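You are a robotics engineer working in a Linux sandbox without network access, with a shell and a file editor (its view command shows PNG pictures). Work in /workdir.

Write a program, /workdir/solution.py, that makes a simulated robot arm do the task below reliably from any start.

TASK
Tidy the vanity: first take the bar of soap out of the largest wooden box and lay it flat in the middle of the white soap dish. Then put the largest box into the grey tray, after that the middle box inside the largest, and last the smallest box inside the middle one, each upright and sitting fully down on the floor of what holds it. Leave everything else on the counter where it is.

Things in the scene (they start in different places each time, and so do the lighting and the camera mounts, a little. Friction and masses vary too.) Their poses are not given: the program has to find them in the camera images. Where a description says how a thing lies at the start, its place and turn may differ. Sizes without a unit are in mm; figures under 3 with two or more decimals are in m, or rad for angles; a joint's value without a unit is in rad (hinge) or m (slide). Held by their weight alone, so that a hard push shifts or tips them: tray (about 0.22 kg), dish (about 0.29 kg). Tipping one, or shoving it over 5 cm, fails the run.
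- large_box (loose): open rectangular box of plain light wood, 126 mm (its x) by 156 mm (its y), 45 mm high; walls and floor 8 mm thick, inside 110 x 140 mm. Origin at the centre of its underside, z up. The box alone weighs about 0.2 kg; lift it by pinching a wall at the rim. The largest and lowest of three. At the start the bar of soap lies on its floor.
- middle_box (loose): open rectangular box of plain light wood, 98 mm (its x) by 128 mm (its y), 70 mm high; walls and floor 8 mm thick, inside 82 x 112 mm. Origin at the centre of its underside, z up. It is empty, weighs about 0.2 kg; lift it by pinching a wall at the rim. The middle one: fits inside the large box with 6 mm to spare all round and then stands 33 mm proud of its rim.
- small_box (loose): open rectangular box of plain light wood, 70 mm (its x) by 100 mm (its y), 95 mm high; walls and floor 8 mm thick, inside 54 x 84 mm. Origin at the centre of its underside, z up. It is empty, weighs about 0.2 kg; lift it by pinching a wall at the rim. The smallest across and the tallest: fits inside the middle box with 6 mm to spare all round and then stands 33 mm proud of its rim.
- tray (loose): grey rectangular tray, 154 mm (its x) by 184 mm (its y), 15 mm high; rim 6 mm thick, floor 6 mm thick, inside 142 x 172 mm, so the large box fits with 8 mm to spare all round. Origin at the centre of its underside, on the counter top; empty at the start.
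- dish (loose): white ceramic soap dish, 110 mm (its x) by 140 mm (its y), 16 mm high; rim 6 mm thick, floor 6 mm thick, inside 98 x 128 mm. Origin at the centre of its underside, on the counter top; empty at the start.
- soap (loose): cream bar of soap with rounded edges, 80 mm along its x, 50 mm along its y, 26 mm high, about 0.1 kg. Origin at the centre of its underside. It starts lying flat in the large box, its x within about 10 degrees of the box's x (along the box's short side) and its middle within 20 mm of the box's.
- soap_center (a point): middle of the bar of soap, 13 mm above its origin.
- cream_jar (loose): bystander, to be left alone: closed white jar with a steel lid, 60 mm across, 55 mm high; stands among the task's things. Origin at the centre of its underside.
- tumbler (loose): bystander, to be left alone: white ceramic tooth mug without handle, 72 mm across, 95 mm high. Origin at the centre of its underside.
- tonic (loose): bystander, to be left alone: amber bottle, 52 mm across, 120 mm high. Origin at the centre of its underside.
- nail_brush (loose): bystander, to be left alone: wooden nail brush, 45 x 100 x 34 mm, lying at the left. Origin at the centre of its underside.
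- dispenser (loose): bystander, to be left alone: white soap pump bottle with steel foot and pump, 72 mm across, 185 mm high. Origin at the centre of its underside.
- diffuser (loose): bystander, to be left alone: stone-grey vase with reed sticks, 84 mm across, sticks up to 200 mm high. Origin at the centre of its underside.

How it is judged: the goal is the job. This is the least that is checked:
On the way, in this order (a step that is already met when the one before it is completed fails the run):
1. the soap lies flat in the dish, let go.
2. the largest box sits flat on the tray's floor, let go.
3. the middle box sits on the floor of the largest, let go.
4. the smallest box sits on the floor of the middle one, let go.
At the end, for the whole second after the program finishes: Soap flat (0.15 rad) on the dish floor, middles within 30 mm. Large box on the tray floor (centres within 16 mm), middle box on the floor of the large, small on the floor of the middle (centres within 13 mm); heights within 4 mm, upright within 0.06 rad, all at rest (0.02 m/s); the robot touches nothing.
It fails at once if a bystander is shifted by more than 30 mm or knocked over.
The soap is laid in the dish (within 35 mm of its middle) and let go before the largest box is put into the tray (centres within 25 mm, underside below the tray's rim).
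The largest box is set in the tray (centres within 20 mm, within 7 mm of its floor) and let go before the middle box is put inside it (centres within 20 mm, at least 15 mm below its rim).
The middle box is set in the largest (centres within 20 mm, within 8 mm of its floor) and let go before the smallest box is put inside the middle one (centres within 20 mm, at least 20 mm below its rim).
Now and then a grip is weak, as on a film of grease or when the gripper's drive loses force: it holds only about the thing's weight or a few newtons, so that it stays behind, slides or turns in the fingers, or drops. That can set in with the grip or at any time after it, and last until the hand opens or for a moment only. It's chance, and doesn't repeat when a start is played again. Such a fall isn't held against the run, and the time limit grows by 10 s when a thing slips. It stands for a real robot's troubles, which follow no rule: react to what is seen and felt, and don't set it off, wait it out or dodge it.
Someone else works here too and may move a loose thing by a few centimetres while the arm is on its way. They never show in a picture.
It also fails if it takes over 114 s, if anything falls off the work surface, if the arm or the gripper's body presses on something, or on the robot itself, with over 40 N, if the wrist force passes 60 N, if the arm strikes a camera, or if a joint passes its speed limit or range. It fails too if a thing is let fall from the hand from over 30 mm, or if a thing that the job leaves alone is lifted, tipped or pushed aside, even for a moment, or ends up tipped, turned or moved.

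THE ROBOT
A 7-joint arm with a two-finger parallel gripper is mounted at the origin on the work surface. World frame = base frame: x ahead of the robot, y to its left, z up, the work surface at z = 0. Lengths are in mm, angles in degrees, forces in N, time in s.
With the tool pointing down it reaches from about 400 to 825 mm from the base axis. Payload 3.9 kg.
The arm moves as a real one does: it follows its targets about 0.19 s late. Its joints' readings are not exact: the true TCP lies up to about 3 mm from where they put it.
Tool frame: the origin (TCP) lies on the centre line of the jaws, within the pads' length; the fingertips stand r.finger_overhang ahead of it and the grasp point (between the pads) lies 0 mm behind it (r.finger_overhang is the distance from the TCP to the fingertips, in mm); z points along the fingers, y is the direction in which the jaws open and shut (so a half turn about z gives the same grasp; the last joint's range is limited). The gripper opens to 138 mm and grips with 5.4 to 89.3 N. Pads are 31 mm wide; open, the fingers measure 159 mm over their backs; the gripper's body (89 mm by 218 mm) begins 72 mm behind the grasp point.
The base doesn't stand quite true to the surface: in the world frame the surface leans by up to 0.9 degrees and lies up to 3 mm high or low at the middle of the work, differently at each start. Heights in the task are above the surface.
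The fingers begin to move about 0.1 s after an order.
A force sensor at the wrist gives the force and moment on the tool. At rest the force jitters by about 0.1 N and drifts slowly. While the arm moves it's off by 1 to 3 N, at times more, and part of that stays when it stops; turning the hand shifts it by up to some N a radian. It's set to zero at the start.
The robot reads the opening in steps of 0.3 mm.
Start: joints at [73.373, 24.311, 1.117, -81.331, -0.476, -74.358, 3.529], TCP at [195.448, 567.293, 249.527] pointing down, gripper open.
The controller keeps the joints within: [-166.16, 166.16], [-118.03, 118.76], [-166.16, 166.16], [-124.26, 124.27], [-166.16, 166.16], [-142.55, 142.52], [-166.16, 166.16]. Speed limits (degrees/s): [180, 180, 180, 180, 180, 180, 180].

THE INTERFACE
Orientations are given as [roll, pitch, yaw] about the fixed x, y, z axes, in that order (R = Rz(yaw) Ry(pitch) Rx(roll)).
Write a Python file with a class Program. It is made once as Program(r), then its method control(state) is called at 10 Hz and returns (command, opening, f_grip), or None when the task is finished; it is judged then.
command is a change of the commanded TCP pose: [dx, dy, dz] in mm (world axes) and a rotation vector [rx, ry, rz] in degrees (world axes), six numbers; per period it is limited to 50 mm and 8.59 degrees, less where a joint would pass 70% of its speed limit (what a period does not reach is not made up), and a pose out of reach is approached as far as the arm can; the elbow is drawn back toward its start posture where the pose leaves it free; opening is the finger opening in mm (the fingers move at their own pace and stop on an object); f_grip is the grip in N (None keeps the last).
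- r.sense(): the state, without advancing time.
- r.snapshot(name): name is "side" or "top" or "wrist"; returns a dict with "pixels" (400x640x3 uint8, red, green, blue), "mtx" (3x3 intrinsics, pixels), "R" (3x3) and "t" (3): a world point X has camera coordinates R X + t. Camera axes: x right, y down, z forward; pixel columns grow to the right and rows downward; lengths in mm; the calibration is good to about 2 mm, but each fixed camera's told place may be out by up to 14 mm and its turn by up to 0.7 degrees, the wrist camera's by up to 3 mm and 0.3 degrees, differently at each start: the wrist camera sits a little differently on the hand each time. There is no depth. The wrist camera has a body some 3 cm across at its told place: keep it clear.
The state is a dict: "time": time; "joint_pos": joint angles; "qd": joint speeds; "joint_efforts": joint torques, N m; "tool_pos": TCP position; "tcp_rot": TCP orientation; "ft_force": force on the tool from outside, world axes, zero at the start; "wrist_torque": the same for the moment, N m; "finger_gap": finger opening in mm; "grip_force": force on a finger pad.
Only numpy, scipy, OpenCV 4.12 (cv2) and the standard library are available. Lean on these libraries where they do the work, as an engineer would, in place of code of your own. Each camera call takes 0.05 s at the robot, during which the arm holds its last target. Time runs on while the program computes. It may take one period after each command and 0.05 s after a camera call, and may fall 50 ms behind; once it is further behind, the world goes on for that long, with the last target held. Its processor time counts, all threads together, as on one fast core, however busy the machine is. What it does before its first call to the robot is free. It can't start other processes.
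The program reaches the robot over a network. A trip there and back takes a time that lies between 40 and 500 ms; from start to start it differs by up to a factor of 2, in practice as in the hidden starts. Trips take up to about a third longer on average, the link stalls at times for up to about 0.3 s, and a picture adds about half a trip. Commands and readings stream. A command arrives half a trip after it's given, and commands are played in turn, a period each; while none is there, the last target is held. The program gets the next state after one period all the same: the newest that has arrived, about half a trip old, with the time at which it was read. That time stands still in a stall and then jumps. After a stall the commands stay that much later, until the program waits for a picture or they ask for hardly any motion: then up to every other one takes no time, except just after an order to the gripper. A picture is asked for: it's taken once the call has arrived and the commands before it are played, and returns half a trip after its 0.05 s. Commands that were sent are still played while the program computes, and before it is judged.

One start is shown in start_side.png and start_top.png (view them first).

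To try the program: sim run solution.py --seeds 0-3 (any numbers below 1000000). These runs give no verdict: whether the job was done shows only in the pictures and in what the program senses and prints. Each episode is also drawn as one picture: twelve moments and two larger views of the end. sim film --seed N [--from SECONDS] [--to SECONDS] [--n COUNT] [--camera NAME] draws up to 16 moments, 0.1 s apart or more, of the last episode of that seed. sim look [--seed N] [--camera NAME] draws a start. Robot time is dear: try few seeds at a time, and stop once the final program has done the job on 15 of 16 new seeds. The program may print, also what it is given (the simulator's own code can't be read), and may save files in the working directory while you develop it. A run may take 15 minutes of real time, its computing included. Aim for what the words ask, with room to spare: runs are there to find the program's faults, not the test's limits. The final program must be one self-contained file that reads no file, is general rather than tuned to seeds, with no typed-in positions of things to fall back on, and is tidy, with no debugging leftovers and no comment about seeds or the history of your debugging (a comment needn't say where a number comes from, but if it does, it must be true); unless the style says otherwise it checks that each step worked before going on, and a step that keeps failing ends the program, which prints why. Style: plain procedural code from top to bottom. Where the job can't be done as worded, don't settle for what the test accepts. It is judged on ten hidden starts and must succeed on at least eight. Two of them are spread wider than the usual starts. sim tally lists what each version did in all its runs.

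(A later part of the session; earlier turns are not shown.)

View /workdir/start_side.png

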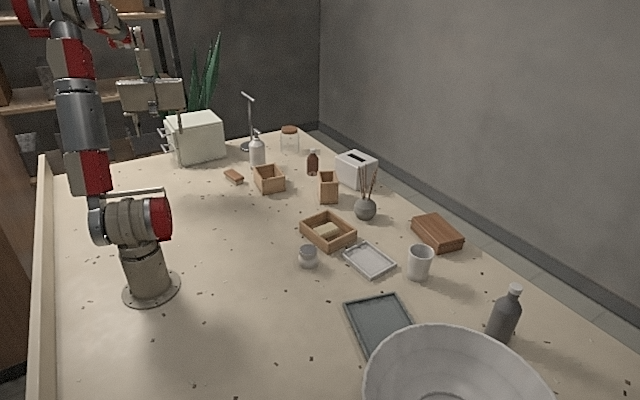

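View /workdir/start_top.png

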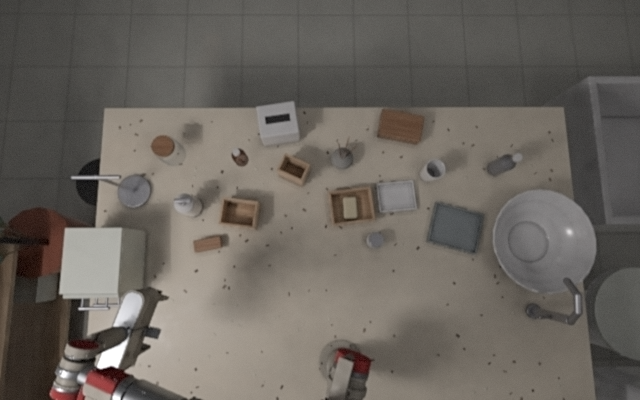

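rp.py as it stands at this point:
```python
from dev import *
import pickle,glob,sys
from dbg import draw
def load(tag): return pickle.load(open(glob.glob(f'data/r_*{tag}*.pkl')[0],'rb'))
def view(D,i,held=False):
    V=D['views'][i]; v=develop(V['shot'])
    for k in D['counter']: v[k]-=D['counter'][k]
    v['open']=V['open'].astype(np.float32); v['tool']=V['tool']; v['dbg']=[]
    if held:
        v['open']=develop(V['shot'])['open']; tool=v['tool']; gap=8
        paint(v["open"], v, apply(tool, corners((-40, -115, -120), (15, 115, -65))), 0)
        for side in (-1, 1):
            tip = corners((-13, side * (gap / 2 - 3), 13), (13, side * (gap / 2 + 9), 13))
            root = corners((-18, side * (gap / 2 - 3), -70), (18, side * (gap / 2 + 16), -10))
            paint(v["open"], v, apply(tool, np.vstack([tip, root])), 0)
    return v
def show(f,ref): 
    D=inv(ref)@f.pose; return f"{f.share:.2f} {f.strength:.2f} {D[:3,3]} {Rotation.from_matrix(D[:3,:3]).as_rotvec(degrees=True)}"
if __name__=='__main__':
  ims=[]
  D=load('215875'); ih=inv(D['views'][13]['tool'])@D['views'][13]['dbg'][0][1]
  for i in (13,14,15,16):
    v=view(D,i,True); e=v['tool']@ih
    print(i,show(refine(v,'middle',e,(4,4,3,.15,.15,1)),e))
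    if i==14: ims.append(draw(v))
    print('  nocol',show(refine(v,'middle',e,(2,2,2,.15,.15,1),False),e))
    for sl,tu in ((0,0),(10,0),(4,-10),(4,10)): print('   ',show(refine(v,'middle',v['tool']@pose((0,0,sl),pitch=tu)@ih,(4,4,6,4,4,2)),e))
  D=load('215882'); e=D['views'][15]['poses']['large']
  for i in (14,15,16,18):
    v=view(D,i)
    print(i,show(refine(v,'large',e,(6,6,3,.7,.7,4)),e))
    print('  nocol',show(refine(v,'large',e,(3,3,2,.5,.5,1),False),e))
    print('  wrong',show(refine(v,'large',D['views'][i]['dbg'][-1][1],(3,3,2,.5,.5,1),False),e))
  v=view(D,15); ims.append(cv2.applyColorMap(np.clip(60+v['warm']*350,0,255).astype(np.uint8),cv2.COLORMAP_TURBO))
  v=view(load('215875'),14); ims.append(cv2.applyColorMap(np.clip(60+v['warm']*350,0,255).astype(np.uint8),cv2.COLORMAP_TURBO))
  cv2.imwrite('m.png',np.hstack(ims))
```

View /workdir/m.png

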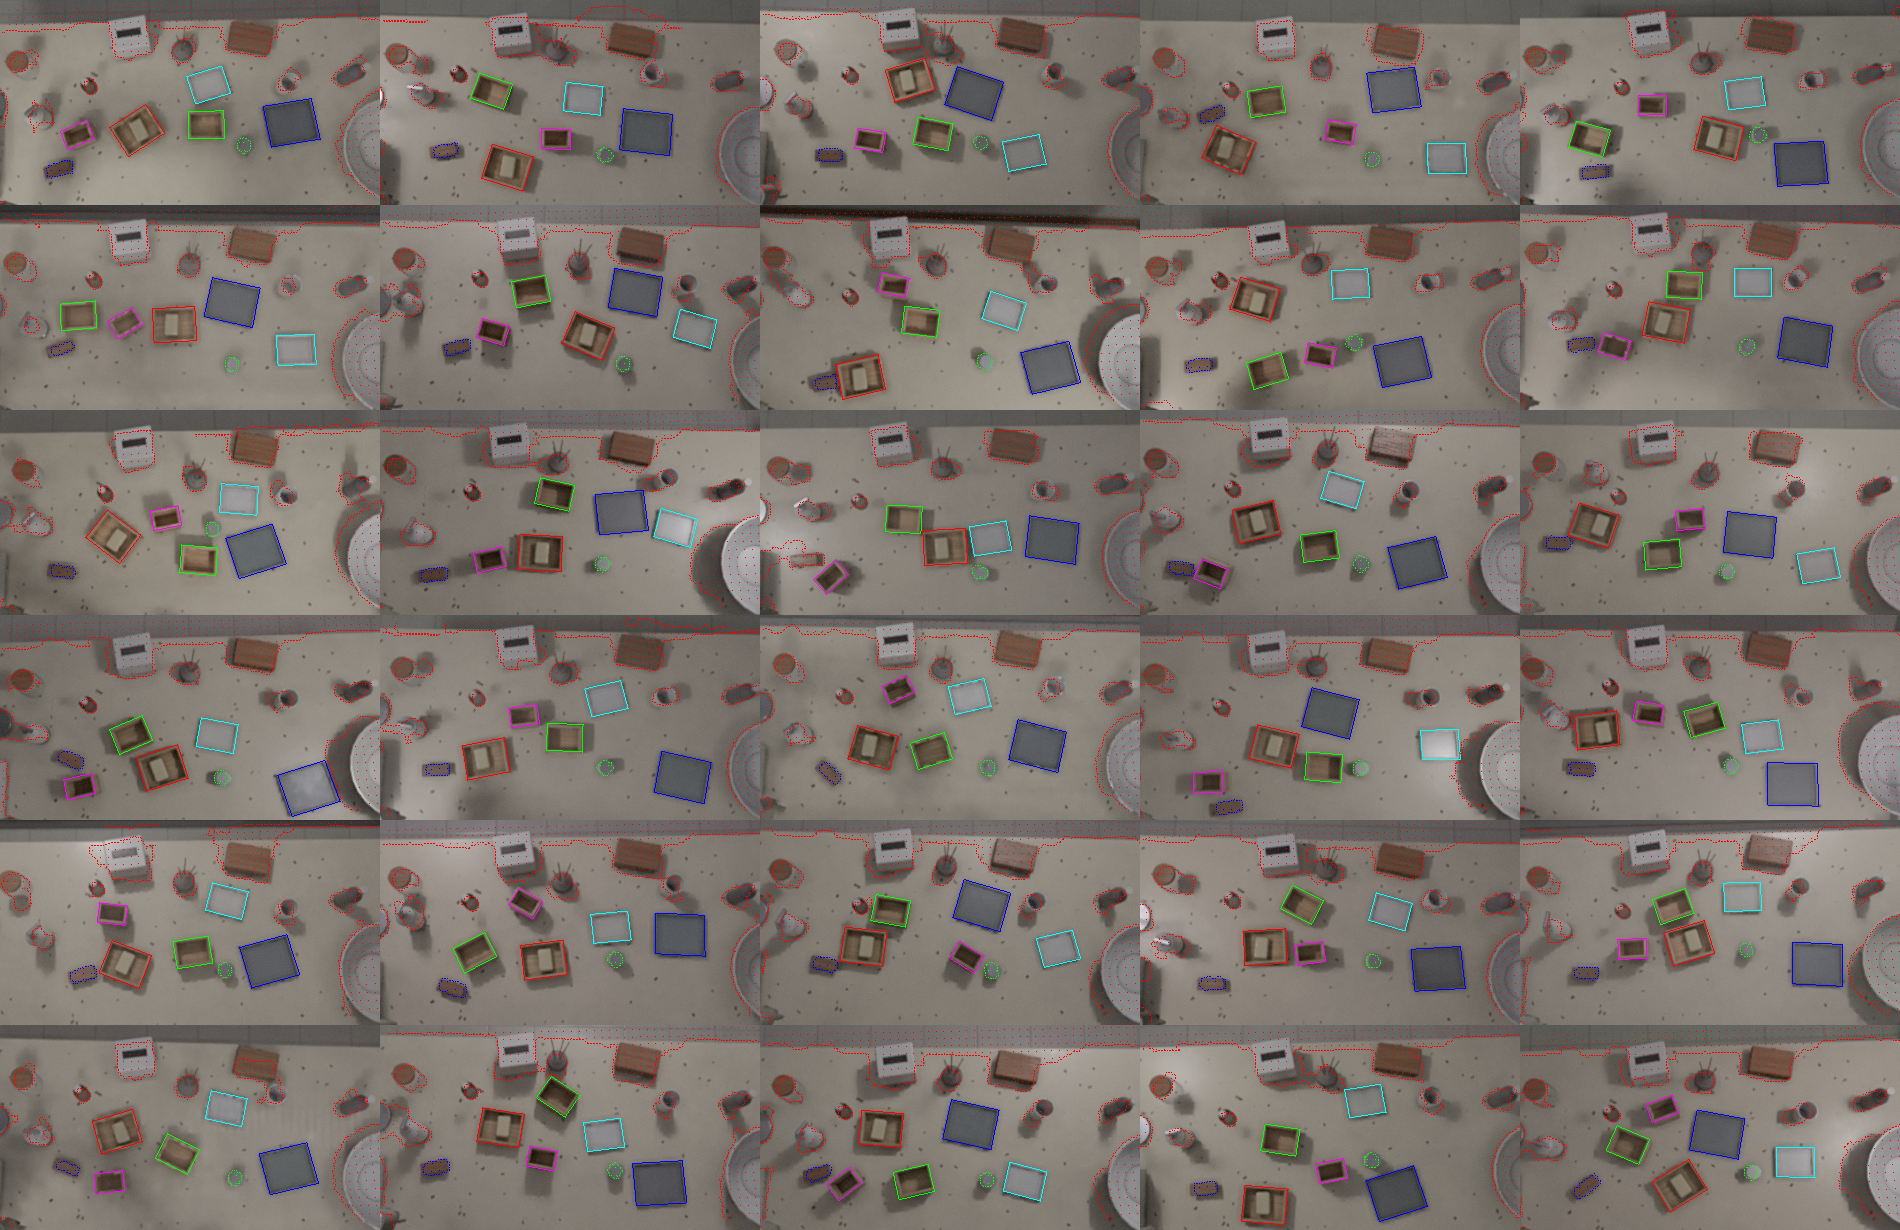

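```bash
cd /workdir; cat > zoom.py <<'E'
import pickle,sys,glob,cv2,numpy as np
ims=[]
for a in sys.argv[1:]:
    tag,i,x,y=a.split(':'); x=int(x);y=int(y)
    V=pickle.load(open(glob.glob(f'data/r_*{tag}*.pkl')[0],'rb'))['views'][int(i)]
    im=cv2.resize(np.clip((V['pixels'][y:y+220,x:x+320,::-1]/255.)**0.7*255,0,255).astype(np.uint8),None,fx=3,fy=3,interpolation=cv2.INTER_CUBIC)
    for name,T,at,tg,inl in V['dbg']:
        for p in at[::2]: cv2.circle(im,tuple((((p-(x,y))*3+1)*16).astype(int)),20,(255,0,0),-1,16,4)
    cv2.putText(im,a,(5,20),0,.6,(0,0,255),2); ims.append(im)
if len(ims)%2: ims.append(ims[0]*0)
cv2.imwrite('m.png',np.vstack([np.hstack(ims[i:i+2]) for i in range(0,len(ims),2)]))
E
python3 zoom.py 216355:11:80:40 216355:12:140:20 216355:14:30:90 216355:15:80:80 216355:21:80:70 216361_25:20:60:90
```

View /workdir/m.png

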